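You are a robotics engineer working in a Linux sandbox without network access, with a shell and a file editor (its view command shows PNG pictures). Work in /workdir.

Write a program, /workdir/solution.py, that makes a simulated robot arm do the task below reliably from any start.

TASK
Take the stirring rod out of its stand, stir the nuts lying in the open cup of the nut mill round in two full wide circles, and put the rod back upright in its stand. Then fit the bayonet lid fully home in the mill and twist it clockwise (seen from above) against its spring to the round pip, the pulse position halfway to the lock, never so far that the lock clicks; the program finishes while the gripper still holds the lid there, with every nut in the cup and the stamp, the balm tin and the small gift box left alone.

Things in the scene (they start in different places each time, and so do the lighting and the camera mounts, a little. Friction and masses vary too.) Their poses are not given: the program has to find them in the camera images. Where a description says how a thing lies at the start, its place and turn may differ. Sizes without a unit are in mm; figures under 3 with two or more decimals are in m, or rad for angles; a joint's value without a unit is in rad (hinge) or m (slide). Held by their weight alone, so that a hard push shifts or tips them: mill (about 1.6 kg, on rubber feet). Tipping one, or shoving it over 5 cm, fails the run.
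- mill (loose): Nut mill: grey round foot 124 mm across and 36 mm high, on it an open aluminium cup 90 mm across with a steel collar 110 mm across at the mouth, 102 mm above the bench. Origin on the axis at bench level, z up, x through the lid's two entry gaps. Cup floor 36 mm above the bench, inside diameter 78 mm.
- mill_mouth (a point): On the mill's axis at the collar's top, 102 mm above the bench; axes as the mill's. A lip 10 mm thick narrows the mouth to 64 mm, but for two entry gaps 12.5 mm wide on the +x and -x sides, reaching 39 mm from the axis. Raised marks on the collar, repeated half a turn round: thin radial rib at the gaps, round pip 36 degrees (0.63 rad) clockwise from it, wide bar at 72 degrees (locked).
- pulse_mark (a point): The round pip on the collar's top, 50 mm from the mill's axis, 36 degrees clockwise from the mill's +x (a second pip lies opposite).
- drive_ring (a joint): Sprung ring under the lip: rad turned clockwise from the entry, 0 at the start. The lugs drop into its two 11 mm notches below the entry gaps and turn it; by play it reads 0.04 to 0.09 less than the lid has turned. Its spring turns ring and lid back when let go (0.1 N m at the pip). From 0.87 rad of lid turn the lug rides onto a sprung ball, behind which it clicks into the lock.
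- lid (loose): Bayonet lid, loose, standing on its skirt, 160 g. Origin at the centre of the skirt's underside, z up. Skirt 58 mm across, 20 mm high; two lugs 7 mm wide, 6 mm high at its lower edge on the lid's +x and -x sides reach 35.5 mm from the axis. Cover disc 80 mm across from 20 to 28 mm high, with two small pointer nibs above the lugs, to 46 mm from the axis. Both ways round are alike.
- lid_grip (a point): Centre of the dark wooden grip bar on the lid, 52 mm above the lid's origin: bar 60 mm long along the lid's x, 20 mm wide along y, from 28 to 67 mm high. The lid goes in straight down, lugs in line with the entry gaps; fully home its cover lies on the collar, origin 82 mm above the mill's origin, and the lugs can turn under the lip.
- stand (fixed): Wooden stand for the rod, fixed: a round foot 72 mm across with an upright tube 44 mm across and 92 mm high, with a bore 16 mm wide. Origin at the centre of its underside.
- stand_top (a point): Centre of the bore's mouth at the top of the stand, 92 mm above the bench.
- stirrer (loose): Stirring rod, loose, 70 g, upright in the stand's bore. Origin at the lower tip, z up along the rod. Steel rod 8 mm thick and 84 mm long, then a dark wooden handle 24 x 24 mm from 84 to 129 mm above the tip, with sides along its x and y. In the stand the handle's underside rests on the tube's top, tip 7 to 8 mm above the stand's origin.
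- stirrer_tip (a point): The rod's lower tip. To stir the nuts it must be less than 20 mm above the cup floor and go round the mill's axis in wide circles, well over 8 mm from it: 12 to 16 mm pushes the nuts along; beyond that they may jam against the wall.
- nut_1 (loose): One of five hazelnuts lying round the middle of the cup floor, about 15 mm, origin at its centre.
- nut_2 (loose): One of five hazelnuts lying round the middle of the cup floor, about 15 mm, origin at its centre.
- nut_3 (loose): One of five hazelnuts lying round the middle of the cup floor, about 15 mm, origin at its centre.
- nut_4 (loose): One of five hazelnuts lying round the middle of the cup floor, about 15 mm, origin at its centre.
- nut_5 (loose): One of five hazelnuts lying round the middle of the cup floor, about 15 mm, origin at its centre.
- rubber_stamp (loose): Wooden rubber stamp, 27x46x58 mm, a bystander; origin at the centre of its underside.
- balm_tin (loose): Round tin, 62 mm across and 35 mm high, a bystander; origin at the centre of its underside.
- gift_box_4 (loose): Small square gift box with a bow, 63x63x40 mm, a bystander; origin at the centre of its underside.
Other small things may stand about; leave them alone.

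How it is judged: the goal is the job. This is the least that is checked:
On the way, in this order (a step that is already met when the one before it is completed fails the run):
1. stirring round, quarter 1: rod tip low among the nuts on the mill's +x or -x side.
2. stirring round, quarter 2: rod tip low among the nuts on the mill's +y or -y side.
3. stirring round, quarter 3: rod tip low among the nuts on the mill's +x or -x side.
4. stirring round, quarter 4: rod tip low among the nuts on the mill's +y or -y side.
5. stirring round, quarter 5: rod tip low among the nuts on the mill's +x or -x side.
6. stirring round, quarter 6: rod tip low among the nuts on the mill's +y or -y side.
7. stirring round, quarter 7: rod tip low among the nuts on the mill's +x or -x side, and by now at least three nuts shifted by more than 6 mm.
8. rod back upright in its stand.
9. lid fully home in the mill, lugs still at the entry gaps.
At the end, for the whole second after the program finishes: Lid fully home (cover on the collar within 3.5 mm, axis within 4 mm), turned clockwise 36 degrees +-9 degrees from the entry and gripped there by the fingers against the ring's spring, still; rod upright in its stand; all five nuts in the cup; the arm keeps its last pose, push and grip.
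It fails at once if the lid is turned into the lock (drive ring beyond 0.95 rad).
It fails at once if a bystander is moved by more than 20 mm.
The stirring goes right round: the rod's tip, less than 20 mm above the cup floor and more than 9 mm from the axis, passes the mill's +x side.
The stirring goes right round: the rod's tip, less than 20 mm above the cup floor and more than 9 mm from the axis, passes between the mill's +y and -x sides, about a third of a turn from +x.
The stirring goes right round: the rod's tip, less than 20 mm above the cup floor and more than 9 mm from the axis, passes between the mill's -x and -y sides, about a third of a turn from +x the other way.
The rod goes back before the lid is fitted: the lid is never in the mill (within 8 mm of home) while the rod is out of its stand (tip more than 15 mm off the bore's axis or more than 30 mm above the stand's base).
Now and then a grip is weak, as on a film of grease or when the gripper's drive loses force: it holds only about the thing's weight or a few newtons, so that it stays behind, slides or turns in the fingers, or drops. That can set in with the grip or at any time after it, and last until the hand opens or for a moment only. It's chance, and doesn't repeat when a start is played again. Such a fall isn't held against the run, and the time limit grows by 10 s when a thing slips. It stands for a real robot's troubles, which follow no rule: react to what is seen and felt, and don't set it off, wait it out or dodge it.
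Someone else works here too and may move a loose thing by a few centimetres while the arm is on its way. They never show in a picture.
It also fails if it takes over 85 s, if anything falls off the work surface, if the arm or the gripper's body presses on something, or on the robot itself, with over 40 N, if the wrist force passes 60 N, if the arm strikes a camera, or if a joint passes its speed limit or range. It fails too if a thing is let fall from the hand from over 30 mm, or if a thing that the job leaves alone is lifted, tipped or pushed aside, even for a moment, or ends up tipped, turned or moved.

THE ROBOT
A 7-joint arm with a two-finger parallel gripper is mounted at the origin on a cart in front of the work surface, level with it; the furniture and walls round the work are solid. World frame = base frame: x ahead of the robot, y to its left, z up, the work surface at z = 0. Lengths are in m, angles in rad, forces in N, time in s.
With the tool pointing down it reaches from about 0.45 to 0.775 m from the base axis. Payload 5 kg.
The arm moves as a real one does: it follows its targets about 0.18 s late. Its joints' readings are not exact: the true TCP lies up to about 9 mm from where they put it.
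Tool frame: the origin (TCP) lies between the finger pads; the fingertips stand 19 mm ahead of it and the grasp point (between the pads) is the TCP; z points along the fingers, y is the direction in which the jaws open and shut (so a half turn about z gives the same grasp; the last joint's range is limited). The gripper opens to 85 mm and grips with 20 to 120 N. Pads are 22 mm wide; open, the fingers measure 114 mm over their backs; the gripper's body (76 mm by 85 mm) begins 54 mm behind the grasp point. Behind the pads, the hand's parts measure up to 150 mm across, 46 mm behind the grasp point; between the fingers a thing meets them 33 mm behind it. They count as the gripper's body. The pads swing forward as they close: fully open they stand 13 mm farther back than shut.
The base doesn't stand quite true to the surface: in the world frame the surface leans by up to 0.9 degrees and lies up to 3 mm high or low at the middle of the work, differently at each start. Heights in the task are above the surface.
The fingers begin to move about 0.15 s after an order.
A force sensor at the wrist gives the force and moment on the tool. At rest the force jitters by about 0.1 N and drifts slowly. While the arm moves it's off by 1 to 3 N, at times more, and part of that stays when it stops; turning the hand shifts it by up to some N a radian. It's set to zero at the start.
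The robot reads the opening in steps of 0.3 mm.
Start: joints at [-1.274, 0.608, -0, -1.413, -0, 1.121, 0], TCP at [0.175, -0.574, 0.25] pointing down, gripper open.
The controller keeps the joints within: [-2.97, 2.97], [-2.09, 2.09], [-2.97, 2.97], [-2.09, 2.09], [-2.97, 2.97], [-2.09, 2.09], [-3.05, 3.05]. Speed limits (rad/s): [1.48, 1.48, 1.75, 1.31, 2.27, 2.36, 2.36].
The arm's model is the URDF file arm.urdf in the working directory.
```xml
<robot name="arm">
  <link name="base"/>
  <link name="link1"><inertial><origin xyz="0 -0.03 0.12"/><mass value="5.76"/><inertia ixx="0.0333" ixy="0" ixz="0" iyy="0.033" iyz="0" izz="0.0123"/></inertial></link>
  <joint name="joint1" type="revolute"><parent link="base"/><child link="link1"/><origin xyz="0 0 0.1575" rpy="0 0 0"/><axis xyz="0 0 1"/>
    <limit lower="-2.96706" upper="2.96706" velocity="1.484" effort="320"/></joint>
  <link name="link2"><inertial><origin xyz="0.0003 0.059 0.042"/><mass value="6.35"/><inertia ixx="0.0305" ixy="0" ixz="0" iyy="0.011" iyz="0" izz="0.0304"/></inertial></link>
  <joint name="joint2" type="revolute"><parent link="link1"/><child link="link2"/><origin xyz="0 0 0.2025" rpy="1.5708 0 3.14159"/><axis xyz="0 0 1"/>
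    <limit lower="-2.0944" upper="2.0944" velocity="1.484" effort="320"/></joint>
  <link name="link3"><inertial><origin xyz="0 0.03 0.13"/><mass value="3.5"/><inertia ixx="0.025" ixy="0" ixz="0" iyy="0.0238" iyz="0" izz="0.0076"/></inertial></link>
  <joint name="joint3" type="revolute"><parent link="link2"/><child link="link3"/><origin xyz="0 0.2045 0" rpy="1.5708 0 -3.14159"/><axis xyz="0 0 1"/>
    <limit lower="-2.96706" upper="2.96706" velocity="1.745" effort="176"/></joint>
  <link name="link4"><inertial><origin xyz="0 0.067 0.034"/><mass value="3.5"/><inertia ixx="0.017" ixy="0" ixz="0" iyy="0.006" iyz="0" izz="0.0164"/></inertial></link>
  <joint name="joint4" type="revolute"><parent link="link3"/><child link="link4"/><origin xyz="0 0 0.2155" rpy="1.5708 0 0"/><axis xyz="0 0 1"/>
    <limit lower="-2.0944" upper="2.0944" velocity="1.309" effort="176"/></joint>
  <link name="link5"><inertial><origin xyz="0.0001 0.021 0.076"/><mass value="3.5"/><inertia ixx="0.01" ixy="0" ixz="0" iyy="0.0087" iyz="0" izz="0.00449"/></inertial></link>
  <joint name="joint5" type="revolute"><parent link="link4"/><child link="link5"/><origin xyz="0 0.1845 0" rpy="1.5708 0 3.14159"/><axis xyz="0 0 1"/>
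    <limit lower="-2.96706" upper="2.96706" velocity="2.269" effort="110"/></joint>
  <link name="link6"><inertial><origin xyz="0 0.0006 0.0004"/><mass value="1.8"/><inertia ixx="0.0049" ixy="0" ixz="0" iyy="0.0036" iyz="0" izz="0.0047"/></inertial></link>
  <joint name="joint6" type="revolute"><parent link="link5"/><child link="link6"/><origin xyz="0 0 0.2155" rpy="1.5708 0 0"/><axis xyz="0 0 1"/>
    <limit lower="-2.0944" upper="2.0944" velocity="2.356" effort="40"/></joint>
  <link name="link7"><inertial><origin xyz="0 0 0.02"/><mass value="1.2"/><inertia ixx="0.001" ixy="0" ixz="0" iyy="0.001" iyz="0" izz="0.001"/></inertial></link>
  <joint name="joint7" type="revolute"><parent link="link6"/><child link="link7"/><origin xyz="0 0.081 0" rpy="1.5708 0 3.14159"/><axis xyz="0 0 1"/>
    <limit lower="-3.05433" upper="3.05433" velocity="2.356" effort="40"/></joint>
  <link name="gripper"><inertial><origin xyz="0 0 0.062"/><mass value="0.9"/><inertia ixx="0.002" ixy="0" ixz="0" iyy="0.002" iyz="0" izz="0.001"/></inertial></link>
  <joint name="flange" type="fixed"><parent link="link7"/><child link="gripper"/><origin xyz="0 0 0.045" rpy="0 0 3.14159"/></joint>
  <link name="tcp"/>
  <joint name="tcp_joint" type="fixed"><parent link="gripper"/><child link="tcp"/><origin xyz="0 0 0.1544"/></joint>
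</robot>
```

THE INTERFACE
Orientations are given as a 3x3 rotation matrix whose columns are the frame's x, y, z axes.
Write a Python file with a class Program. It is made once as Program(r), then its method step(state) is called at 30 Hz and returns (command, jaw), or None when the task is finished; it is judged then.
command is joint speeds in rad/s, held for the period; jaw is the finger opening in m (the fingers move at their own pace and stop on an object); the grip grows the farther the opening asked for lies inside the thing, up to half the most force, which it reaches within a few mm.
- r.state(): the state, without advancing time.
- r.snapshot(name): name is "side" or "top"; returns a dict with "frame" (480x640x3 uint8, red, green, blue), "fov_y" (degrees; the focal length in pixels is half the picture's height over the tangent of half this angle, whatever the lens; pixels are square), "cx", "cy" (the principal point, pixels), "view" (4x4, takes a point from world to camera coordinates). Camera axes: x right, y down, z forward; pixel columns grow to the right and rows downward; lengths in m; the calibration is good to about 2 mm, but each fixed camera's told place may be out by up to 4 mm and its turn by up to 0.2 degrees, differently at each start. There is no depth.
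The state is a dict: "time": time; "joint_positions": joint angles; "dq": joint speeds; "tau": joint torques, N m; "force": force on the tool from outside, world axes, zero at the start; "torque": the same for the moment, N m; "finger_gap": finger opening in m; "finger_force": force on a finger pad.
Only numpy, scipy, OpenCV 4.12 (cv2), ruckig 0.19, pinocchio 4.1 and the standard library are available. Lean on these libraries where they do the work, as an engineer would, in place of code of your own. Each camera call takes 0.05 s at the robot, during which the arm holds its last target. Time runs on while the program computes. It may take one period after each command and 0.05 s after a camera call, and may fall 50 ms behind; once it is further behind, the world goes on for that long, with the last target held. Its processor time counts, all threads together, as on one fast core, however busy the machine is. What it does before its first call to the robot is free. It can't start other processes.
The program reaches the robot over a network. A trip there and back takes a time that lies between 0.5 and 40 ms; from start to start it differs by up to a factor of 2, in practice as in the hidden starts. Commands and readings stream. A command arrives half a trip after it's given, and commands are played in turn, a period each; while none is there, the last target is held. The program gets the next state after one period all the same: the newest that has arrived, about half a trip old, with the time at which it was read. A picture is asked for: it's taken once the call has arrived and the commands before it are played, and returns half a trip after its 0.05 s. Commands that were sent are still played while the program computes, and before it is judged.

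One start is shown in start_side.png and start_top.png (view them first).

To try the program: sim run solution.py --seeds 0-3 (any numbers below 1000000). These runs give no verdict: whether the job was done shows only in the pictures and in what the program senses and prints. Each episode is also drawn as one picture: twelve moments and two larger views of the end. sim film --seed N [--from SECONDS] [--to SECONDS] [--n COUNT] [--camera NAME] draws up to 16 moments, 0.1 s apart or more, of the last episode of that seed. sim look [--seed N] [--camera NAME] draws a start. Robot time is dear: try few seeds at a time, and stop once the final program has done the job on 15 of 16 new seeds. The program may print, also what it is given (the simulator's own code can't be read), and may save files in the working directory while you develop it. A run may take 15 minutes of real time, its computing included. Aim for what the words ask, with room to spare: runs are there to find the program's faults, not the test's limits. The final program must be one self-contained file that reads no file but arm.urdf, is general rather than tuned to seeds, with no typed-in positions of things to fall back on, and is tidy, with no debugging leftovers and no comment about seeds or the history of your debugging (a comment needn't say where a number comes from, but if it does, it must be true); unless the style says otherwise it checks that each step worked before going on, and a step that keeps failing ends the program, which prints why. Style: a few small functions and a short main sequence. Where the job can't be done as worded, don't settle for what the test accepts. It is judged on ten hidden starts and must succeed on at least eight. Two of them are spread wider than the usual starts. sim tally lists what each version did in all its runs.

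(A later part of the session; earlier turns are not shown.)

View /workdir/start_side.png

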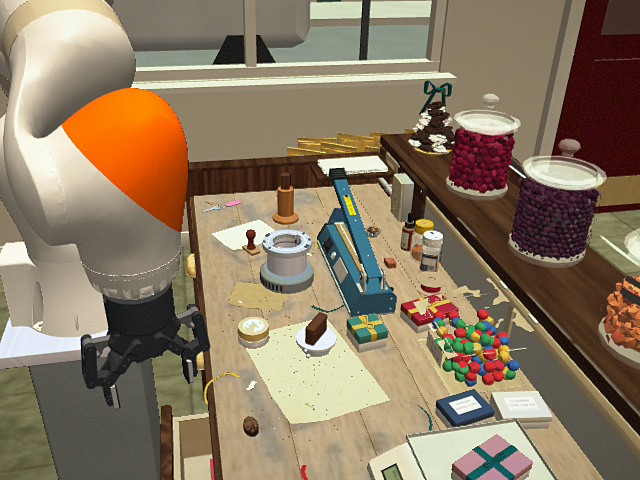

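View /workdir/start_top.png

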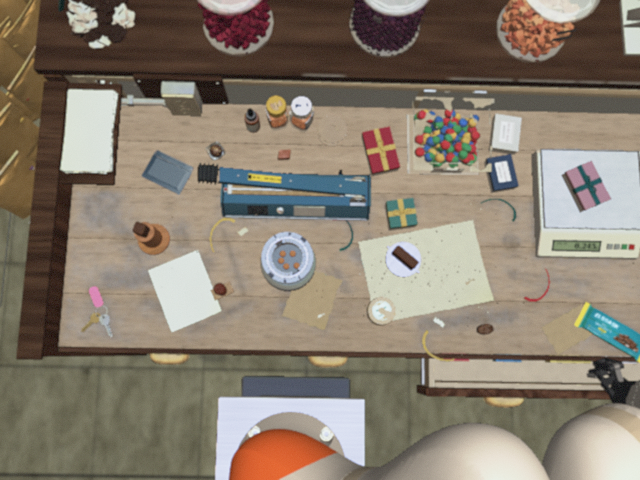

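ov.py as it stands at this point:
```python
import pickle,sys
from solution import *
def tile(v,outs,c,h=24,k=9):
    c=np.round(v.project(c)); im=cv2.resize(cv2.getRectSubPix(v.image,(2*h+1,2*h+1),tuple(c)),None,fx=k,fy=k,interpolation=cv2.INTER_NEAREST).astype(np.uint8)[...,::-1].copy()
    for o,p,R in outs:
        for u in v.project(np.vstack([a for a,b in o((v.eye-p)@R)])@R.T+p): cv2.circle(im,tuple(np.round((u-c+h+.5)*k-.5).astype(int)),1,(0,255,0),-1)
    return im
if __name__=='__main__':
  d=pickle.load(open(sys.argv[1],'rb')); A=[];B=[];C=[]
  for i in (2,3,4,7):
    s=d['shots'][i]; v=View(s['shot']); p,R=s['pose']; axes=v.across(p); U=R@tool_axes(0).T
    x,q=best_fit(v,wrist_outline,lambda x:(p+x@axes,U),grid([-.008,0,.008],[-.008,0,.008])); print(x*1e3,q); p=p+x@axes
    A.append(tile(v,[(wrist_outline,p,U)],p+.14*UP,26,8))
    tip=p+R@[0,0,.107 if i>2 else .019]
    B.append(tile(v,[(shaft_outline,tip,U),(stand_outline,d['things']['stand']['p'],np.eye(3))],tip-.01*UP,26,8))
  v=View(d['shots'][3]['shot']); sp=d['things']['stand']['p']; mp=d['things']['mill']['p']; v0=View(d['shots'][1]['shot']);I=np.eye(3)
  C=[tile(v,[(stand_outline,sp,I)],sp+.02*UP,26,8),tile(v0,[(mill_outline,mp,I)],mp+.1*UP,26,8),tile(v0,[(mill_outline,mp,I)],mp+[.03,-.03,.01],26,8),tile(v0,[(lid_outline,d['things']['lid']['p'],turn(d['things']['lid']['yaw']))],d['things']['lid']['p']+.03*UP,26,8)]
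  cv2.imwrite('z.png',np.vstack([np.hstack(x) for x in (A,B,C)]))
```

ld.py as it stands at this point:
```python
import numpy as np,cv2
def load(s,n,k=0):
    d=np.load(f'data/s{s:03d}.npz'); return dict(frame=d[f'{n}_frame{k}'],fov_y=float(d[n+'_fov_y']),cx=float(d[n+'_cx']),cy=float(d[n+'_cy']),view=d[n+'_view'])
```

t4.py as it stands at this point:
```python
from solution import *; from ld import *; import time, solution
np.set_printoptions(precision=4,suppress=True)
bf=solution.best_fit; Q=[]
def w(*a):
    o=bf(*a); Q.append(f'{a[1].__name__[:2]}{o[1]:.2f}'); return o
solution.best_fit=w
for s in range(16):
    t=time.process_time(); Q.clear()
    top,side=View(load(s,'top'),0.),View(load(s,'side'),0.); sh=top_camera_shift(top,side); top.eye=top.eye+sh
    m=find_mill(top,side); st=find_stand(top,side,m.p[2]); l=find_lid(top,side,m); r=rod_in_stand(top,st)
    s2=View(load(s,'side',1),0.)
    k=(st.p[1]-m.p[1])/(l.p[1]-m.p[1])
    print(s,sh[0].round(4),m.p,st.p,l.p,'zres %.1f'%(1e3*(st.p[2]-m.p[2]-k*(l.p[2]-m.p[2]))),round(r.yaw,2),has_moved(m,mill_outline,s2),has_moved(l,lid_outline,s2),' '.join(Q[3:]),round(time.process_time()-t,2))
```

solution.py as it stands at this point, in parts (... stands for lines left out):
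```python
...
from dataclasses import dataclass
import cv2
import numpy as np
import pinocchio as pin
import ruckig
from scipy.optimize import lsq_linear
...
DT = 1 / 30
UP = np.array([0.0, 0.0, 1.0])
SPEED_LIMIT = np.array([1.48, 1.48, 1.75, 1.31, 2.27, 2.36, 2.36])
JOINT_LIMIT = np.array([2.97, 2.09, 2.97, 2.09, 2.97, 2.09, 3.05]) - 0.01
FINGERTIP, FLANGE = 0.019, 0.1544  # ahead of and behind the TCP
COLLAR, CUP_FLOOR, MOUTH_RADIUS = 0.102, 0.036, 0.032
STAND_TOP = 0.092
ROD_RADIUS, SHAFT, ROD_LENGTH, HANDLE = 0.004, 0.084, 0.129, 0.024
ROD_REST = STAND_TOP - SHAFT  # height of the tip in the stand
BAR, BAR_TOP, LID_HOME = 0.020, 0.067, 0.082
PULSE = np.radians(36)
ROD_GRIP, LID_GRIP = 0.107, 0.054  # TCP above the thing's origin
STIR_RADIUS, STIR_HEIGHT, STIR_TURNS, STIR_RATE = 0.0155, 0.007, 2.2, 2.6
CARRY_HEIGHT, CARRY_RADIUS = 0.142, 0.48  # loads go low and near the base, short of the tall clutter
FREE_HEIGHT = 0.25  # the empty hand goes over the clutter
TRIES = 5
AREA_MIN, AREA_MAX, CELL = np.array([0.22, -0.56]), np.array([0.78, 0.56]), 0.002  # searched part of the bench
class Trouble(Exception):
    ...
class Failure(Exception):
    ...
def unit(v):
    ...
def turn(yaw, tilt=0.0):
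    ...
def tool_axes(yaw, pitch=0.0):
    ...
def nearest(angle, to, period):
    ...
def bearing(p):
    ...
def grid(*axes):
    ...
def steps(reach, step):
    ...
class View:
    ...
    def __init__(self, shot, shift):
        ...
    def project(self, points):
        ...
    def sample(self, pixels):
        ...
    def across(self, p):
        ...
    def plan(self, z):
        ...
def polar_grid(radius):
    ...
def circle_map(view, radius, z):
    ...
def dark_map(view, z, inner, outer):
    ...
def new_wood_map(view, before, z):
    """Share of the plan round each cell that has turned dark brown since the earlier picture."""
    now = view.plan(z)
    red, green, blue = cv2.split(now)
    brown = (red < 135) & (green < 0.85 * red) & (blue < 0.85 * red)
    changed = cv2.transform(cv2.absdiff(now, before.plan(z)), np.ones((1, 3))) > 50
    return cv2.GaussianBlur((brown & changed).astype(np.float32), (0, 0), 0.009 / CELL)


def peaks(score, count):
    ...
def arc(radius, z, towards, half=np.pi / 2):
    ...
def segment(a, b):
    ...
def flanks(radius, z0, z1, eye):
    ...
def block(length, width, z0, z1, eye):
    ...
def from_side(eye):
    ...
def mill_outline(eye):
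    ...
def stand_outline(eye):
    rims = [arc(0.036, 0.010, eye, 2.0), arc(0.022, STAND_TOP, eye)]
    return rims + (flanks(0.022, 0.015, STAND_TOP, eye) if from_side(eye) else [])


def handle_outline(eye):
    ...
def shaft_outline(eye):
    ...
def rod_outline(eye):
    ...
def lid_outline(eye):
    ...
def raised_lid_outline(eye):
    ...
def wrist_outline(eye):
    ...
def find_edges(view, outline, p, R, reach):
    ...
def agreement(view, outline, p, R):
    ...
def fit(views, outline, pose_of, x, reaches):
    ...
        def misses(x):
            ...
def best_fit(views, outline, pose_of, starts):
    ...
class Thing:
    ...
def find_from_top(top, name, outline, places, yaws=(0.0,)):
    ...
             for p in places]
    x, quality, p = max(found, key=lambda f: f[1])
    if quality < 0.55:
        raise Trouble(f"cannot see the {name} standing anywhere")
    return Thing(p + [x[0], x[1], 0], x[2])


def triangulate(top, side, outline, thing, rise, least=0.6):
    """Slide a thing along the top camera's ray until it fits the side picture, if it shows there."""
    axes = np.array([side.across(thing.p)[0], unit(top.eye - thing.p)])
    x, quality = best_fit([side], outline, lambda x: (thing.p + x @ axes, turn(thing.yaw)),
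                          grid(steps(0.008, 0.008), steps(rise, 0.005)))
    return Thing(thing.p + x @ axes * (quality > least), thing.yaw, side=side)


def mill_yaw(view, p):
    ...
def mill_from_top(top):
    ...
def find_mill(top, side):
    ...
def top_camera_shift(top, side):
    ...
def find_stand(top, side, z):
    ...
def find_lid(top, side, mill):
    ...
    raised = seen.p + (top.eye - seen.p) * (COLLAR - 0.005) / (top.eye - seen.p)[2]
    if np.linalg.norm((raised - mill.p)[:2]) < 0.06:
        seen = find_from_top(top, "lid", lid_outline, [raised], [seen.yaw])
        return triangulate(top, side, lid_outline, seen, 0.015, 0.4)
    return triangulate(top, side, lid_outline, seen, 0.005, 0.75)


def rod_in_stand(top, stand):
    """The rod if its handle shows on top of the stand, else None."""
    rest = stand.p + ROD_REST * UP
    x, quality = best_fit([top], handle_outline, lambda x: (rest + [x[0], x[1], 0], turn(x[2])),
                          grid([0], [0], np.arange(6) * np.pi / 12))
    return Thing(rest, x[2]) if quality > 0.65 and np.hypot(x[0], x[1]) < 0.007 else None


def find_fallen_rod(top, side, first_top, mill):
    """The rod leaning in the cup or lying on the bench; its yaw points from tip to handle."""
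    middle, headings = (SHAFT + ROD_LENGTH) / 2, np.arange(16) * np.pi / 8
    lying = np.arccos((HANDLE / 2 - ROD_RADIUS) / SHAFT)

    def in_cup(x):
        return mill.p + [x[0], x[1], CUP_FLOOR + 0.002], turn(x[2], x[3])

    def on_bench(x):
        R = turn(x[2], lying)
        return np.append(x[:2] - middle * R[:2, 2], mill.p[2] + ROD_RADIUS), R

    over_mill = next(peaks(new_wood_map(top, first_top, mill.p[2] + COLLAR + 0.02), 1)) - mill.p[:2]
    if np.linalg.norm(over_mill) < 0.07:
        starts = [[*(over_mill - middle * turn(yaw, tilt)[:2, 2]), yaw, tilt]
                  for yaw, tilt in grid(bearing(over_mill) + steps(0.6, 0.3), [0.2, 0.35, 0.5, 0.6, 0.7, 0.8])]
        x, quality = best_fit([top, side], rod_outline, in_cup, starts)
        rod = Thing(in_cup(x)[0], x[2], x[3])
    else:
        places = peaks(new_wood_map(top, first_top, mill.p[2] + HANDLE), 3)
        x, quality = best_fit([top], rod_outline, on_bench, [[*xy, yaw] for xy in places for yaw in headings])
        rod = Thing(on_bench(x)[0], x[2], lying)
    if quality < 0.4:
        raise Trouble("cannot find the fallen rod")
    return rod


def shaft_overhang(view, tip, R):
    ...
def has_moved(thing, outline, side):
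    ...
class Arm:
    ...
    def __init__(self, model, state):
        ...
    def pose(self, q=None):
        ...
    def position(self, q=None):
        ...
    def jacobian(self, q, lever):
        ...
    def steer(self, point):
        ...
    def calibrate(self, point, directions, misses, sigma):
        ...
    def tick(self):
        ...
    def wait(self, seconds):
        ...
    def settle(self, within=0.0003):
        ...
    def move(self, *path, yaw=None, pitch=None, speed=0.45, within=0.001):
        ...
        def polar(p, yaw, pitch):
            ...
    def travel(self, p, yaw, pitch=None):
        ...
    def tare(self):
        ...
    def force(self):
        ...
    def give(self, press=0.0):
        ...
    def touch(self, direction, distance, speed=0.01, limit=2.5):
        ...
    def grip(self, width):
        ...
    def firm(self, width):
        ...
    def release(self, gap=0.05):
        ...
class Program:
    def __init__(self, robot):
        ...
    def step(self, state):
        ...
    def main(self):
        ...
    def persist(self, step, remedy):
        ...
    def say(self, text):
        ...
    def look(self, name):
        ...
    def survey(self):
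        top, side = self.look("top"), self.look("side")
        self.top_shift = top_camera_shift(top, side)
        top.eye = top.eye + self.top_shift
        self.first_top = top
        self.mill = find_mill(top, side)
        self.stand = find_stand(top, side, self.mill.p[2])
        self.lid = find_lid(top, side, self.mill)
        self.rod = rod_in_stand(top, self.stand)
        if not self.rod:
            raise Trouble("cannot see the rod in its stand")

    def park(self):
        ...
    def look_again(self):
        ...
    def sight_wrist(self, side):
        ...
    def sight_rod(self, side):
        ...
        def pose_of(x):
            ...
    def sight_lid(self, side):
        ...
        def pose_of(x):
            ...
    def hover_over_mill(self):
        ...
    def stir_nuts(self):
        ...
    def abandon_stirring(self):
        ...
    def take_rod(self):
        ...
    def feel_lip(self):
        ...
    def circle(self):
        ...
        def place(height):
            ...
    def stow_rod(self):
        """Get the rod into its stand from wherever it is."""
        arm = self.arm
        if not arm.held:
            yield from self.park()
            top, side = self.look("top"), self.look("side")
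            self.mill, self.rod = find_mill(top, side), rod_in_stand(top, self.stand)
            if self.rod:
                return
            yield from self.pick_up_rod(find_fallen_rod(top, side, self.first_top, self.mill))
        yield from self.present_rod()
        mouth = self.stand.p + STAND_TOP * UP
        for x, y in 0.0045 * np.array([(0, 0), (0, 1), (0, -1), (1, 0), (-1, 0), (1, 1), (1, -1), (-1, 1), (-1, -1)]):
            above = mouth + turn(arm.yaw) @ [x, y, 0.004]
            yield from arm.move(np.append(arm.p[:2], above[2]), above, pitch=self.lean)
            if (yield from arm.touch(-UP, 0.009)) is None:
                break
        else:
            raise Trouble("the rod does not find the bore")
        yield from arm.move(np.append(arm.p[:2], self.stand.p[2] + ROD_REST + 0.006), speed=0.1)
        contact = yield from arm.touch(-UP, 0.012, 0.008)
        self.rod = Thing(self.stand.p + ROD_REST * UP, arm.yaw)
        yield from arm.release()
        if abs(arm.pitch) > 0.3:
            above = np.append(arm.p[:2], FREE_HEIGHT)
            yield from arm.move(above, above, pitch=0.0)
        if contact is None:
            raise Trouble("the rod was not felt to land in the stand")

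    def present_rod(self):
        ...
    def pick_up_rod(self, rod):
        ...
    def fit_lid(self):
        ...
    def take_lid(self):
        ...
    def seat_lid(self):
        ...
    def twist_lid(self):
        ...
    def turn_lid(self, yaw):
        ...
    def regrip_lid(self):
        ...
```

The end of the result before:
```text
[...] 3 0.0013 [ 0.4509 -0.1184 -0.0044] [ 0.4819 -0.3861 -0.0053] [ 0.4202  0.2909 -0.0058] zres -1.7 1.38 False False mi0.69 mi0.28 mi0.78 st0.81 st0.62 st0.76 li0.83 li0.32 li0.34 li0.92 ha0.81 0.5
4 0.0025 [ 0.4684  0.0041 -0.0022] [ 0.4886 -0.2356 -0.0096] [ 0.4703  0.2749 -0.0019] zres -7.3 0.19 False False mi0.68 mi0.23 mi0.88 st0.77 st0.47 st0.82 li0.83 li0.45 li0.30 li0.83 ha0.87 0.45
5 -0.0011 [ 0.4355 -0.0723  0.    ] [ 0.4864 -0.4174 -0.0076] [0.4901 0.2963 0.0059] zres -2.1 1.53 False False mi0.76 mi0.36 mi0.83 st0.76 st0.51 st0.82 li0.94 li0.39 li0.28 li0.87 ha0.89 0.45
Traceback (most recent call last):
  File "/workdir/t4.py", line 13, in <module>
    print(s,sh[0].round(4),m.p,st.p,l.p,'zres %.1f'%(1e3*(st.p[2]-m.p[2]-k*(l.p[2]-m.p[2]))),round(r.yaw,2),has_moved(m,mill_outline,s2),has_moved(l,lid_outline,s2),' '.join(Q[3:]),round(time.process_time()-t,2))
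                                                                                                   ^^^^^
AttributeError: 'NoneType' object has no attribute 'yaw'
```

```bash
cd /workdir; python - <<'E'
s=open('solution.py').read()
s=s.replace('''    return rims + (flanks(0.022, 0.015, STAND_TOP, eye) if from_side(eye) else [])''','''    return rims + (flanks(0.022, 0.015, STAND_TOP, eye) + [arc(0.022, 0.010, eye), arc(0.036, 0, eye, 1.2)]
                   if from_side(eye) else [])''')
open('solution.py','w').write(s)
E
sed -i 's/round(r.yaw,2)/r and round(r.yaw,2)/' t4.py; python t4.py
cat > t5.py <<'E'
from ov import *; from ld import *
T=[]
for s in range(16):
    top,side=View(load(s,'top'),0.),View(load(s,'side'),0.); sh=top_camera_shift(top,side); top.eye=top.eye+sh
    m=find_mill(top,side); st=find_stand(top,side,m.p[2]); rest=st.p+ROD_REST*UP
    x,q=best_fit([top], handle_outline, lambda x: (rest + [x[0], x[1], 0], turn(x[2])),grid([0], [0], np.arange(6) * np.pi / 12)); print(s,x.round(4),q)
    T.append(np.vstack([tile(top,[(handle_outline,rest+[x[0],x[1],0],turn(x[2]))],rest+.1*UP,15,7),tile(side,[(handle_outline,rest+[x[0],x[1],0],turn(x[2])),(stand_outline,st.p,np.eye(3))],rest+.1*UP,15,7)]))
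cv2.imwrite('z.png',np.vstack([np.hstack(T[:8]),np.hstack(T[8:])]))
E
python t5.py
```

View /workdir/z.png

```text
0 -0.0044 [ 0.4279 -0.0907  0.0014] [ 0.4546 -0.3592 -0.0022] [0.5435 0.2721 0.0045] zres -1.3 1.33 False False mi0.71 mi0.22 mi0.84 st0.74 st0.19 st0.60 li0.96 li0.36 li0.39 li0.89 ha0.93 0.56
1 0.0062 [ 0.4554  0.1424 -0.0055] [ 0.5329 -0.2933 -0.0068] [ 0.5007  0.279  -0.0055] zres -1.4 1.69 False False mi0.69 mi0.28 mi0.89 st0.74 st0.20 st0.67 li0.92 li0.40 li0.37 li0.58 ha0.77 0.55
2 -0.0033 [0.4645 0.0277 0.0032] [0.4326 0.3234 0.0069] [ 0.5918 -0.2576  0.0013] zres 1.6 1.24 False False mi0.80 mi0.24 mi0.86 st0.85 st0.23 st0.73 li0.92 li0.46 li0.45 li0.90 ha0.88 0.46
3 0.0013 [ 0.4509 -0.1184 -0.0044] [ 0.4819 -0.386  -0.0047] [ 0.4202  0.2909 -0.0058] zres -1.1 1.38 False False mi0.69 mi0.28 mi0.78 st0.81 st0.62 st0.61 li0.83 li0.32 li0.34 li0.92 ha0.80 0.51
4 0.0025 [ 0.4684  0.0041 -0.0022] [ 0.4889 -0.2349 -0.0021] [ 0.4703  0.2749 -0.0019] zres 0.2 0.19 False False mi0.68 mi0.23 mi0.88 st0.77 st0.47 st0.67 li0.83 li0.45 li0.30 li0.83 ha0.88 0.48
5 -0.0011 [ 0.4355 -0.0723  0.    ] [ 0.4864 -0.4173 -0.007 ] [0.4901 0.2963 0.0059] zres -1.5 -0.04 False False mi0.76 mi0.36 mi0.83 st0.76 st0.51 st0.62 li0.94 li0.39 li0.28 li0.87 ha0.90 0.46
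6 0.0036 [ 0.4575 -0.0861  0.007 ] [0.4051 0.216  0.0084] [ 0.4681 -0.2289  0.0069] zres 1.2 None False False mi0.79 mi0.33 mi0.79 st0.69 st0.54 st0.69 li0.67 li0.39 li0.33 li0.84 ha0.63 0.58
7 -0.0018 [ 0.4333 -0.0321  0.0027] [ 0.3671 -0.2028 -0.0018] [0.6052 0.324  0.0073] zres -2.3 0.0 False False mi0.72 mi0.31 mi0.79 st0.74 st0.17 st0.65 li0.95 li0.38 li0.43 li0.89 ha0.77 0.59
8 0.0016 [ 0.429  -0.1089  0.0005] [ 0.4163  0.2401 -0.0007] [ 0.4544 -0.2537  0.0008] zres -0.3 0.07 False False mi0.85 mi0.21 mi0.86 st0.74 st0.36 st0.67 li0.92 li0.45 li0.26 li0.82 ha0.66 0.54
9 -0.0088 [ 0.4346 -0.0136 -0.0018] [ 0.3601  0.3555 -0.002 ] [ 0.4994 -0.2223 -0.0007] zres 1.9 0.87 False False mi0.79 mi0.24 mi0.88 st0.69 st0.47 st0.75 li0.77 li0.43 li0.36 li0.88 ha0.93 0.52
10 -0.0022 [ 0.4337 -0.0451  0.0052] [ 0.4328 -0.2942  0.0052] [0.4504 0.2487 0.0077] zres 2.1 0.17 False False mi0.76 mi0.30 mi0.81 st0.70 st0.51 st0.58 li0.84 li0.39 li0.56 li0.83 ha0.90 0.47
11 0.0054 [0.462  0.1101 0.0014] [ 0.3923 -0.1992  0.0016] [0.4699 0.3126 0.0014] zres 0.2 -0.06 False False mi0.77 mi0.24 mi0.86 st0.78 st0.37 st0.67 li0.88 li0.33 li0.31 li0.70 ha0.82 0.46
12 -0.0024 [ 0.4453  0.0191 -0.0001] [ 0.3238 -0.3788 -0.0005] [ 0.4784  0.3978 -0.0022] zres -2.5 1.23 False False mi0.82 mi0.31 mi0.88 st0.78 st0.53 st0.68 li0.93 li0.41 li0.33 li0.89 ha0.92 0.51
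13 -0.0078 [ 0.4304 -0.0937 -0.0012] [0.4392 0.3202 0.0006] [ 0.4777 -0.2926 -0.0023] zres -0.5 0.75 False False mi0.78 mi0.22 mi0.85 st0.83 st0.56 st0.71 li0.79 li0.39 li0.40 li0.81 ha0.94 0.52
14 -0.0001 [ 0.436   0.0014 -0.0065] [ 0.378   0.3317 -0.0088] [ 0.4436 -0.2522 -0.0065] zres -2.3 0.48 False False mi0.76 mi0.38 mi0.85 st0.77 st0.19 st0.70 li0.80 li0.35 li0.25 li0.72 ha0.79 0.47
15 0.0005 [ 0.4475  0.1461 -0.0037] [ 0.5527  0.3184 -0.0016] [ 0.5756 -0.3631 -0.0094] zres 0.1 1.79 False False mi0.82 mi0.29 mi0.86 st0.76 st0.38 st0.69 li0.82 li0.39 li0.45 li0.82 ha0.85 0.48
0 [-7.0000e-04 -1.3000e-03  1.3341e+00] 0.9324225149117374
1 [ 1.0000e-03 -7.0000e-04  1.6869e+00] 0.7713849331274807
2 [4.0000e-04 0.0000e+00 1.2408e+00] 0.8830905115648918
3 [ 7.0000e-04 -1.7000e-03  1.3814e+00] 0.8038372477824021
4 [-0.001   0.0007  0.1918] 0.8819486470523458
5 [-0.0008 -0.0015 -0.0378] 0.8966683664723175
6 [-0.001   0.0006  0.0735] 0.6297518923843967
7 [-0.0008 -0.0018  0.0008] 0.7738266398907553
8 [0.     0.0008 0.0676] 0.6617501352889322
9 [0.0019 0.0029 0.8739] 0.9313155400726059
10 [ 0.0012 -0.0005  0.1664] 0.8996389951345105
11 [-0.0003 -0.0003 -0.0592] 0.8227667080124565
12 [-0.002  -0.0015  1.2332] 0.9152930998289517
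13 [4.000e-04 8.000e-04 7.498e-01] 0.9359040700952724
14 [-1.000e-04  2.000e-03  4.751e-01] 0.7893117861548373
15 [5.0000e-04 1.2000e-03 1.7896e+00] 0.8480459708402384
```

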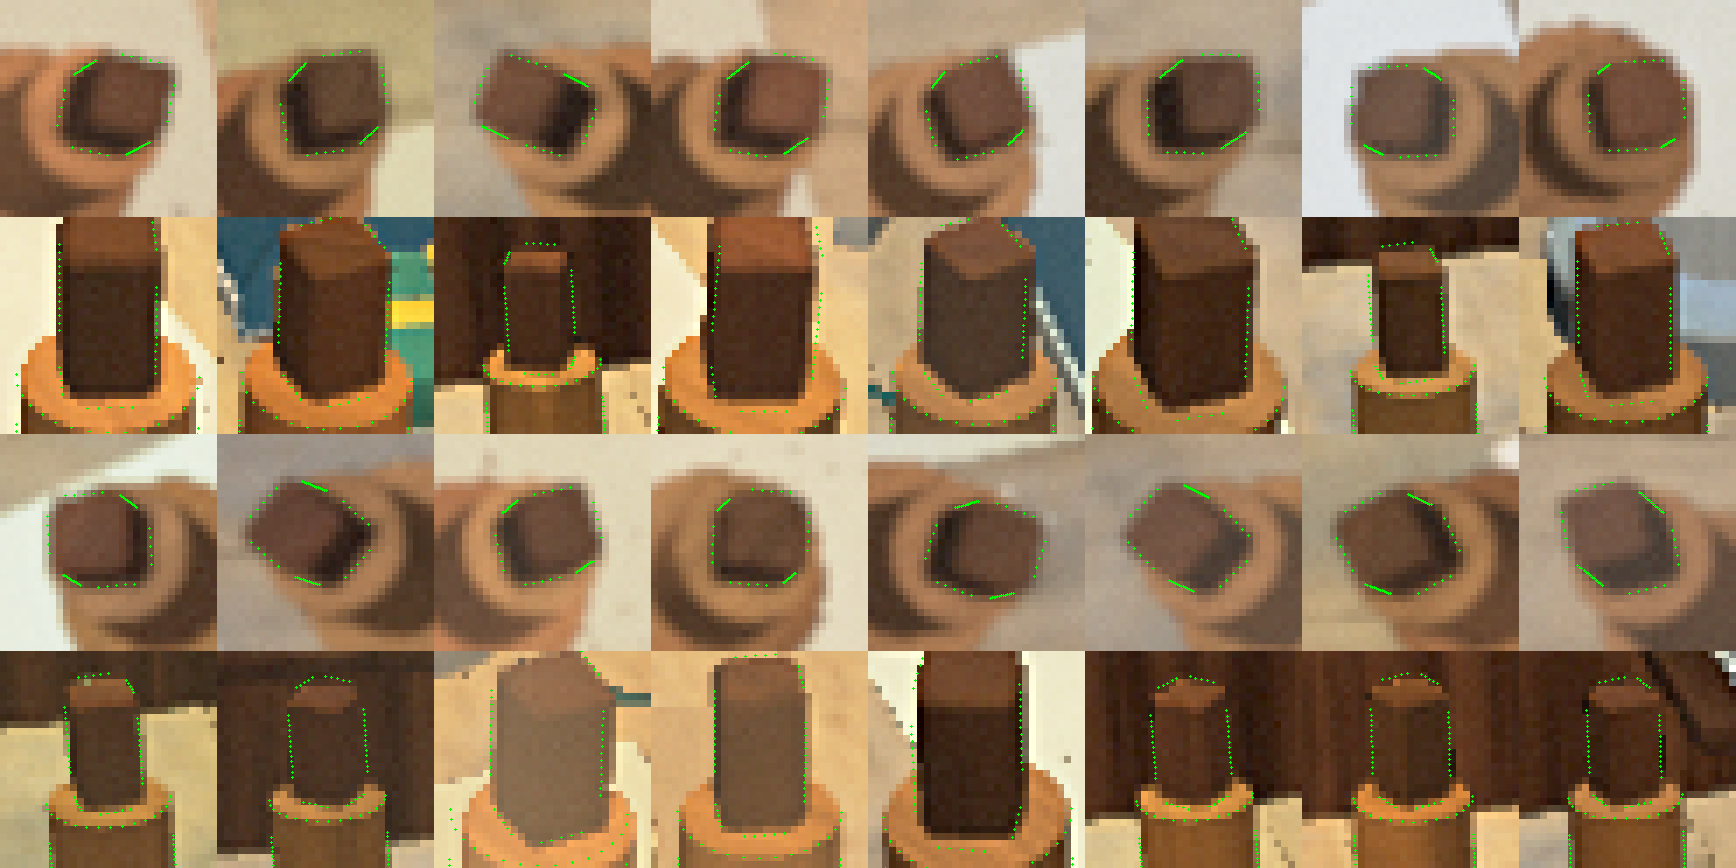

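```bash
cd /workdir; cat > t6.py <<'E'
from solution import *; from ld import *
D=[]
for s in range(16):
    top,side=View(load(s,'top'),0.),View(load(s,'side'),0.); sh=top_camera_shift(top,side); top.eye=top.eye+sh
    m=find_mill(top,side); st=find_stand(top,side,m.p[2]); D.append((side,st,m))
def rel(get,parts):
  for name,f in parts:
    o=[]
    for d in D:
        side=d[0]; p=get(d); pts,n,e,w,miss=find_edges(side,f,p,np.eye(3),2.5)
        dv=((side.project(pts+p+1e-3*UP)-side.project(pts+p))*n).sum(1)
        dr=((side.project(pts+p+1e-3*unit(pts*[1,1,0]))-side.project(pts+p))*n).sum(1)
        k=dr if name.startswith('fl') else dv
        o.append(np.median(miss/k))
    print(name,np.round(o,1),np.median(o).round(2))
rel(lambda d:d[1].p,[('top',lambda e:[arc(.022,.092,e,.9)]),('junction',lambda e:[arc(.022,.010,e,.9)]),('foot top',lambda e:[arc(.036,.010,e,.9)]),('foot bot',lambda e:[arc(.036,0,e,.9)]),('flank',lambda e:flanks(.022,.015,.092,e))])
rel(lambda d:d[2].p,[('front',lambda e:[arc(.055,.102,e,.9)]),('back',lambda e:[arc(.055,.102,-e,.9)]),('mouth',lambda e:[arc(.032,.102,-e,.9)]),('foot',lambda e:[arc(.062,.002,e,.9)]),('flank',lambda e:flanks(.045,.04,.075,e))])
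E
python t6.py
```

```text
top [ 0.1  0.3 -0.3 -0.   0.2  0.4  0.1  0.4  0.5 -0.1 -2.9  0.   0.1 -0.
  0.6 -0. ] 0.07
junction [ 1.1  6.3  6.2  1.4  6.8 -3.1  7.7  2.4  7.2  7.2  4.7  5.7  6.3  7.3
  7.1  2.8] 6.24
foot top [-1.  -2.9 -1.1 -1.  -2.4 -1.3 -1.3 -5.8 -7.1 -1.7 -4.8 -1.3 -2.7 -2.7
 -2.2 -1.8] -2.01
foot bot [ 2.8  1.7  1.7  3.1  1.7  3.3  2.5  3.7  2.7  1.5 -0.2  2.3  0.9  1.5
  2.   1.8] 1.9
flank [-0.6  0.1 -0.1 -0.5  0.1 -0.2 -0.2 -0.1 -0.1 -0.1 -0.1 -0.1 -0.1  0.1
  0.1  0. ] -0.07
front [-0.5  0.4 -0.8 -0.2  0.4 -1.1  0.1 -0.8  0.2  0.5 -0.3  0.2  0.1  0.1
  0.2 -0.6] 0.06
back [-0.3 -0.3 -0.3 -0.7 -0.6  0.2 -0.7  0.  -0.7 -0.6 -0.7 -0.7 -0.6 -0.1
 -0.2  0.4] -0.45
mouth [ 0.4  0.5  0.6 -0.2 -0.   0.8 -0.2 -0.   0.1 -0.   0.1 -0.1  0.1  0.4
  0.5  0.5] 0.1
foot [ 0.4 -0.4  0.1  1.1 -0.4  0.2  0.5  0.4  0.4 -0.1  0.3  0.3 -0.  -0.7
 -0.2  0.1] 0.18
flank [-0.3  0.2  0.1 -0.2  0.1  0.1 -0.3  0.1  0.   0.1  0.  -0.1  0.2  0.1
  0.5  0.1] 0.1
```

```bash
cd /workdir; python - <<'E'
s=open('solution.py').read()
s=s.replace('''    rims = [arc(0.036, 0.010, eye, 2.0), arc(0.022, STAND_TOP, eye)]
    return rims + (flanks(0.022, 0.015, STAND_TOP, eye) + [arc(0.022, 0.010, eye), arc(0.036, 0, eye, 1.2)]
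                   if from_side(eye) else [])''','''    if from_side(eye):
        return [arc(0.022, STAND_TOP, eye), arc(0.022, 0.016, eye), arc(0.036, 0.002, eye), *flanks(0.022, 0.015, STAND_TOP, eye)]
    return [arc(0.022, STAND_TOP, eye), arc(0.036, 0.008, eye, 2.0)]''')
a=s.index('def rod_in_stand'); b=s.index('def find_fallen_rod')
s=s[:a]+'''def rod_in_stand(top, first_top, stand):
    """The rod if its handle's top shows over the stand as it did at the start, else None."""
    rest = stand.p + ROD_REST * UP
    patch = top.project(rest + grid(steps(0.006, 0.002), steps(0.006, 0.002), [ROD_LENGTH]))[None]
    if np.abs(top.sample(patch) - first_top.sample(patch)).mean() > 20:
        return None
    x, _ = best_fit([top], handle_outline, lambda x: (rest + [x[0], x[1], 0], turn(x[2])),
                    grid([0], [0], np.arange(6) * np.pi / 12))
    return Thing(rest, x[2])


'''+s[b:]
s=s.replace('''        self.rod = rod_in_stand(top, self.stand)
        if not self.rod:
            raise Trouble("cannot see the rod in its stand")
''','''        self.rod = rod_in_stand(top, top, self.stand)
''').replace("rod_in_stand(top, self.stand)","rod_in_stand(top, self.first_top, self.stand)")
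s=s.replace("brown = (red < 135) &","brown = (red < 0.85 * np.median(red)) &")
s=s.replace("rise, least=0.6)","rise, least=0.5)")
open('solution.py','w').write(s)
E
sed -i 's/rod_in_stand(top,st)/rod_in_stand(top,top,st)/' t4.py; python t4.py | cut -c1-200; python t6.py | head -3
cat solution.py hook.py > dev.py; time sim run dev.py --seeds 1-4
```

```text
0 -0.0044 [ 0.4279 -0.0907  0.0014] [ 0.4545 -0.3594 -0.0013] [0.5435 0.2721 0.0045] zres -0.4 -0.23 False False mi0.71 mi0.22 mi0.84 st0.80 st0.19 st0.86 li0.96 li0.36 li0.39 li0.89 ha0.93 0.64
1 0.0062 [ 0.4554  0.1424 -0.0055] [ 0.5328 -0.2934 -0.0067] [ 0.5007  0.279  -0.0055] zres -1.2 1.69 False False mi0.69 mi0.28 mi0.89 st0.77 st0.20 st0.94 li0.92 li0.40 li0.37 li0.58 ha0.77 0.74
2 -0.0033 [0.4645 0.0277 0.0032] [0.4327 0.3238 0.0067] [ 0.5918 -0.2576  0.0013] zres 1.4 1.24 False False mi0.80 mi0.24 mi0.86 st0.85 st0.23 st0.96 li0.92 li0.46 li0.45 li0.90 ha0.88 0.71
3 0.0013 [ 0.4509 -0.1184 -0.0044] [ 0.4819 -0.386  -0.0035] [ 0.4202  0.2909 -0.0058] zres 0.0 -0.19 False False mi0.69 mi0.28 mi0.78 st0.85 st0.63 st0.86 li0.83 li0.32 li0.34 li0.92 ha0.81 0.44
4 0.0025 [ 0.4684  0.0041 -0.0022] [ 0.4888 -0.2349 -0.0019] [ 0.4703  0.2749 -0.0019] zres 0.4 0.2 False False mi0.68 mi0.23 mi0.88 st0.79 st0.47 st0.95 li0.83 li0.45 li0.30 li0.83 ha0.87 0.44
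5 -0.0011 [ 0.4355 -0.0723  0.    ] [ 0.4864 -0.4174 -0.0054] [0.4901 0.2963 0.0059] zres 0.1 -0.04 False False mi0.76 mi0.36 mi0.83 st0.81 st0.52 st0.86 li0.94 li0.39 li0.28 li0.87 ha0.90 0.44
6 0.0036 [ 0.4575 -0.0861  0.007 ] [0.4052 0.2161 0.0093] [ 0.4681 -0.2289  0.0069] zres 2.0 0.07 False False mi0.79 mi0.33 mi0.79 st0.71 st0.55 st0.91 li0.67 li0.39 li0.33 li0.84 ha0.63 0.6
7 -0.0018 [ 0.4333 -0.0321  0.0027] [ 0.3671 -0.2029 -0.    ] [0.6052 0.324  0.0073] zres -0.5 0.01 False False mi0.72 mi0.31 mi0.79 st0.75 st0.16 st0.90 li0.95 li0.38 li0.43 li0.89 ha0.78 0.46
8 0.0016 [ 0.429  -0.1089  0.0005] [ 0.4163  0.2402 -0.0001] [ 0.4544 -0.2537  0.0008] zres 0.3 0.07 False False mi0.85 mi0.21 mi0.86 st0.76 st0.37 st0.96 li0.92 li0.45 li0.26 li0.82 ha0.66 0.45
9 -0.0088 [ 0.4346 -0.0136 -0.0018] [ 0.3602  0.3562 -0.0023] [ 0.4994 -0.2223 -0.0007] zres 1.6 0.88 False False mi0.79 mi0.24 mi0.88 st0.72 st0.48 st0.94 li0.77 li0.43 li0.36 li0.88 ha0.93 0.45
10 -0.0022 [ 0.4337 -0.0451  0.0052] [ 0.4348 -0.2951  0.0035] [0.4504 0.2487 0.0077] zres 0.5 0.16 False False mi0.76 mi0.30 mi0.81 st0.74 st0.51 st0.85 li0.84 li0.39 li0.56 li0.83 ha0.90 0.52
11 0.0054 [0.462  0.1101 0.0014] [ 0.3923 -0.1993  0.0017] [0.4699 0.3126 0.0014] zres 0.3 1.51 False False mi0.77 mi0.24 mi0.86 st0.79 st0.38 st0.94 li0.88 li0.33 li0.31 li0.70 ha0.82 0.49
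12 -0.0024 [ 0.4453  0.0191 -0.0001] [ 0.3238 -0.3792 -0.0005] [ 0.4784  0.3978 -0.0022] zres -2.5 -0.34 False False mi0.82 mi0.31 mi0.88 st0.82 st0.53 st0.89 li0.93 li0.41 li0.33 li0.89 ha0.92 0.45
13 -0.0078 [ 0.4304 -0.0937 -0.0012] [0.4392 0.3205 0.0008] [ 0.4777 -0.2926 -0.0023] zres -0.3 0.75 False False mi0.78 mi0.22 mi0.85 st0.86 st0.56 st0.95 li0.79 li0.39 li0.40 li0.81 ha0.93 0.47
14 -0.0001 [ 0.436   0.0014 -0.0065] [ 0.378   0.332  -0.0085] [ 0.4436 -0.2522 -0.0065] zres -2.0 0.47 False False mi0.76 mi0.38 mi0.85 st0.81 st0.19 st0.96 li0.80 li0.35 li0.25 li0.72 ha0.79 0.47
15 0.0005 [ 0.4475  0.1461 -0.0037] [ 0.5529  0.3189 -0.0015] [ 0.5756 -0.3631 -0.0094] zres 0.1 1.79 False False mi0.82 mi0.29 mi0.86 st0.79 st0.37 st0.84 li0.82 li0.39 li0.45 li0.82 ha0.85 0.5
top [-0.7  0.3 -0.3 -1.1 -0.1 -1.  -0.8 -1.4 -0.2 -0.1 -0.9 -0.   0.5 -0.3
  0.1 -0.2] -0.24
junction [ 6.2  6.4  6.2  1.   6.6 -1.7  6.8  0.6  6.7  7.   0.6  5.7  0.9  7.
seed 1: ran (47.14 s, 0.43 s of it while the program computed)
  peaks (forces smoothed over 0.04 s; joint_speed as a share of its limit): {'wrist_N': 25.77, 'joint_speed': 0.61}
  printed:
       [0.0] mill [0.6 0.8 1.1] q0.69 | mill [-0.3 -5.2 -0.2] q0.28 | mill [ 6.2 -5.5] q0.89 | mill [ 0.7 -0.3  1. ] q0.69 | mill [-2.  -2.6 -0. ] q0.29 | mill [ 0.  -5.5] q0.89 | stand [-0.4  1.1  0.1] q0.77 | stand [-0.7  0.8  0. ] q0.19 | stand [ 1.  -1.3] q0.94 | lid [  0.7   1.1 656.2] q0.91 | lid [   1.6   -2.3 -130.2] q0.41 | lid [  -1.5    5.8 -294.4] q0.37 | lid [ 0.9 -0. ] q0.57 | handle [  1.   -0.5 115.7] q0.77
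       [2.9] wrist [ 0.  -0.5] q0.87
       [3.8] hit 0.6 | MISS -7.6
       [10.4] wrist [-0.4  1.5] q0.82 | shaft [ 3.3 22.3] q0.91 | over 4.0
       [13.2] hit 13.2
       [14.8] hit 3.5 | MISS -5.4
       [22.7] shaft [ 0.5 14.8] q0.87 | over -2.0
       [25.6] wrist [0.  1.2] q0.74 | shaft [-1.3 -0.3] q0.77 | over -1.0
       [27.5] free
       [30.1] hit 7.7
       [33.9] wrist [ 1.3 -0.5] q0.89
       [36.2] free
       [40.5] wrist [-0.4 -0.1] q0.89 | raised_lid [-0.4 54.7  1.2] q0.77
       [44.0] hit 23.3
     45.7 s  done: holding the lid at the pulse mark
    file runs/r316.8832.pk
       end F [1.1166 0.2864 5.3613] Mz 0.1132198909401872 rel [ 0.3346  0.1049 83.0594] mill [ 0.4554  0.1424 -0.0055] 0.046860491802416915 stand [ 0.5328 -0.2934 -0.0067] lid [ 0.5007  0.2791 -0.0055]
seed 2: ran (53.63 s, 0.47 s of it while the program computed)
  peaks (forces smoothed over 0.04 s; joint_speed as a share of its limit): {'wrist_N': 21.24, 'joint_speed': 0.71}; upsets: ['lid was moved 19 mm at 33.2 s']
  printed:
       [0.0] mill [ 0.3 -0.8  0.9] q0.80 | mill [-1.9  1.8 -0. ] q0.23 | mill [-3.4  3.3] q0.86 | mill [-1.  -0.1  0.9] q0.80 | mill [-0.5 -1.5 -0.1] q0.23 | mill [0.  3.3] q0.86 | stand [-0.3  0.7  0. ] q0.85 | stand [ 0.3 -1.7 -0. ] q0.23 | stand [-0.5  3.6] q0.96 | lid [ -1.4  -1.1 -67.3] q0.91 | lid [  1.   -1.1 -98. ] q0.46 | lid [   1.1   -3.6 1378.2] q0.45 | lid [ 0.7 -2. ] q0.90 | handle [   0.3   -0.3 -324. ] q0.87
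       [3.9] wrist [-6.5  2. ] q0.94
       [6.1] hit 7.7 | MISS 0.7
       [12.4] wrist [ 0.9 -0.3] q0.79 | shaft [-0.2  9.1] q0.97 | over -1.0
       [14.2] hit 3.6
       [15.7] hit 2.9 | MISS 3.9
       [23.6] shaft [2.1 4.1] q0.97 | over 0.5
       [25.7] wrist [0.1 0. ] q0.95 | shaft [ -0.4 -14.4] q0.79 | over 0.0
       [27.7] free
       [30.1] hit 6.9
     33.9 s  fit_lid: the lid has been moved
       [36.3] mill [ 1.  -0.1  0.9] q0.80 | mill [-1.1  2.3 -0.1] q0.24 | mill [0.  3.3] q0.86 | lid [  -0.8   -0.1 3070.4] q0.91 | lid [ -4.9  -3.5 819.8] q0.41 | lid [  1.1  -1.  -93.6] q0.46 | lid [ 0.7 -1.9] q0.90
       [39.1] wrist [-0.3  1.1] q0.87
       [41.4] free
       [46.3] wrist [-0.2 -0. ] q0.84 | raised_lid [-14.9  54.8 266.6] q0.78
       [50.5] hit 23.0
     52.2 s  done: holding the lid at the pulse mark
    file runs/r316.8832.pk
       end F [0.8622 1.1823 4.7661] Mz 0.19241700122101943 rel [ 0.4419  0.5168 84.183 ] mill [0.4645 0.0278 0.0032] 0.5675343077359671 stand [0.4327 0.3238 0.0067] lid [ 0.6084 -0.2667  0.0014]
seed 3: ran (54.68 s, 0.48 s of it while the program computed)
  peaks (forces smoothed over 0.04 s; joint_speed as a share of its limit): {'wrist_N': 31.33, 'joint_speed': 0.66}; upsets: ['lid was moved 25 mm at 34.9 s']
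  printed:
       [0.0] mill [0.9 0.1 1.2] q0.68 | mill [-0.8 -0.9 -0.1] q0.21 | mill [ 1.3 -4.5] q0.78 | mill [ 0.2 -0.2  1.2] q0.68 | mill [ 0.1 -2.  -0.1] q0.26 | mill [ 0.  -4.5] q0.78 | stand [ 0.8 -0.5  0.1] q0.85 | stand [ 0.1 -1.   0.1] q0.61 | stand [-0.8  0.9] q0.86 | lid [   0.6    2.9 1840.3] q0.82 | lid [ -0.6   0.2 863.1] q0.32 | lid [ -3.5   0.3 162.8] q0.34 | lid [ 1.5 -1.4] q0.92 | handle [   0.4   -1.3 1383.6] q0.82
       [2.5] wrist [-0.7 -4.4] q0.89
       [4.8] hit 8.8 | MISS 1.8
       [11.5] wrist [-1.6 -0.2] q0.82 | shaft [-1.6 -8.6] q0.99 | over 1.0
       [13.4] hit 4.6
       [15.0] hit 3.9 | MISS 3.3
       [22.9] shaft [-0.3 -9.2] q0.98 | over 2.5
       [25.3] wrist [ 0.9 -1.4] q0.86 | shaft [ -0.8 -18.5] q0.91 | over -2.0
       [27.1] hit 5.6
       [28.3] hit 3.6
       [30.0] free
       [32.4] hit 6.4
     36.5 s  fit_lid: the lid has been moved
       [38.8] mill [ 0.1 -0.3  1.3] q0.68 | mill [-0.  -1.9 -0.1] q0.28 | mill [ 0.1 -4.4] q0.78 | lid [  -0.2    0.5 1839.2] q0.86 | lid [ -1.2   0.8 922.9] q0.31 | lid [  -1.    -0.5 1856.9] q0.33 | lid [ 1.5 -1.8] q0.94
       [41.2] wrist [ 0.4 -1.7] q0.77
       [43.5] free
       [47.8] FORCE 43 gap 19.5
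       [47.9] FORCE 63 gap 19.2
       [48.1] wrist [-0.9  3. ] q0.84 | raised_lid [  0.3  55.3 -21. ] q0.80
       [51.6] hit 22.3
     53.3 s  done: holding the lid at the pulse mark
    file runs/r316.8832.pk
       end F [-1.7062 -1.2827  5.098 ] Mz 0.11086861985840478 rel [-0.505  -0.1179 83.9204] mill [ 0.4508 -0.1186 -0.0043] -0.2671961199932369 stand [ 0.4819 -0.386  -0.0035] lid [ 0.4075  0.3127 -0.006 ]
seed 4: stopped at 95.01 s: out of time (95.01 s, 0.38 s of it while the program computed)
  peaks (forces smoothed over 0.04 s; joint_speed as a share of its limit): {'wrist_N': 24.32, 'joint_speed': 0.6}
  printed:
       [0.0] mill [-0.4  0.6  1.2] q0.68 | mill [-2.3  1.   0. ] q0.23 | mill [ 2.6 -2.2] q0.88 | mill [0.1 0.  1.2] q0.68 | mill [-1.8  0.8  0. ] q0.23 | mill [-0.  -2.2] q0.88 | stand [ 1.  -0.4  0.1] q0.80 | stand [1.6 2.3 0. ] q0.46 | stand [1.9 0.2] q0.95 | lid [   1.3    0.8 2147.8] q0.83 | lid [  -1.2    5.5 1319.1] q0.45 | lid [ -3.1  -0.5 858.9] q0.29 | lid [-1.   0.2] q0.84 | handle [ -0.7   0.6 182. ] q0.89
       [2.8] wrist [-2.8 -1.5] q0.83
       [4.0] hit 1.3 | MISS -5.7
       [10.2] wrist [-1.3  1.1] q0.69 | shaft [ 2.4 16.1] q0.99 | over 13.5
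       [12.8] hit 13.5
       [14.6] hit 4.9 | MISS -5.0
     22.5 s  stir_nuts: the rod turned in the fingers while stirring
       [22.5] shaft [ 0.8 -3.5] q0.86 | over -12.0
       [24.6] wrist [1.  0.8] q0.78 | shaft [ -0.8 -13.5] q0.71 | over -8.0
       [26.6] free
       [29.5] free
     29.8 s  stow_rod: the rod was not felt to land in the stand
       [33.3] mill [ 0.2 -0.   1.2] q0.67 | mill [-1.5  1.1 -0.1] q0.23 | mill [-0.1 -2.1] q0.88 | handle [  -0.9   -0.  1455.4] q0.72
       [35.8] wrist [ 0.4 -4. ] q0.77
       [37.9] hit 7.1 | MISS 0.1
       [43.7] wrist [0.1 2.2] q0.89 | shaft [0.1 4.1] q0.99 | over 2.5
       [46.0] hit 7.5
       [47.5] hit 3.2 | MISS 0.1
       [55.4] shaft [ 1.3 16.8] q0.97 | over 1.5
       [57.4] wrist [0.2 1.5] q0.75 | shaft [-0.8  4.3] q0.73 | over 3.5
       [59.4] free
       [62.0] hit 7.4
       [65.6] wrist [-0.1 -0.1] q0.87
       [67.9] free
       [72.5] wrist [-0.8 -0.1] q0.84 | raised_lid [-1.3 54.7 11.2] q0.78
       [73.5] FORCE 44 gap 19.5
       [73.5] FORCE 63 gap 19.2
       [75.8] hit 19.9
       [76.7] hit 2.0
       [77.7] hit 2.0
       [78.7] hit 2.0
       [79.8] hit 2.0
       [81.0] hit 2.0
       [82.4] hit 2.0
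    file runs/r316.8832.pk
       [83.7] hit 1.9
     84.9 s  fit_lid: the lid does not go home
       [84.9] hit 2.0
       [87.8] mill [-0.5  1.1  1.1] q0.69 | mill [-1.6  1.7 -0.1] q0.24 | mill [ 0.  -2.1] q0.86
       [90.2] wrist [0.3 0. ] q0.91 | raised_lid [-1.  57.7  6.4] q0.81
       [93.7] hit 23.0
seed 1 drawn, picture: /workdir/pics/film_22_1.png
seed 2 drawn, picture: /workdir/pics/film_22_2.png
seed 3 drawn, picture: /workdir/pics/film_22_3.png
seed 4 drawn, picture: /workdir/pics/film_22_4.png
4 run

real	2m46.526s
user	0m0.023s
sys	0m0.007s
```

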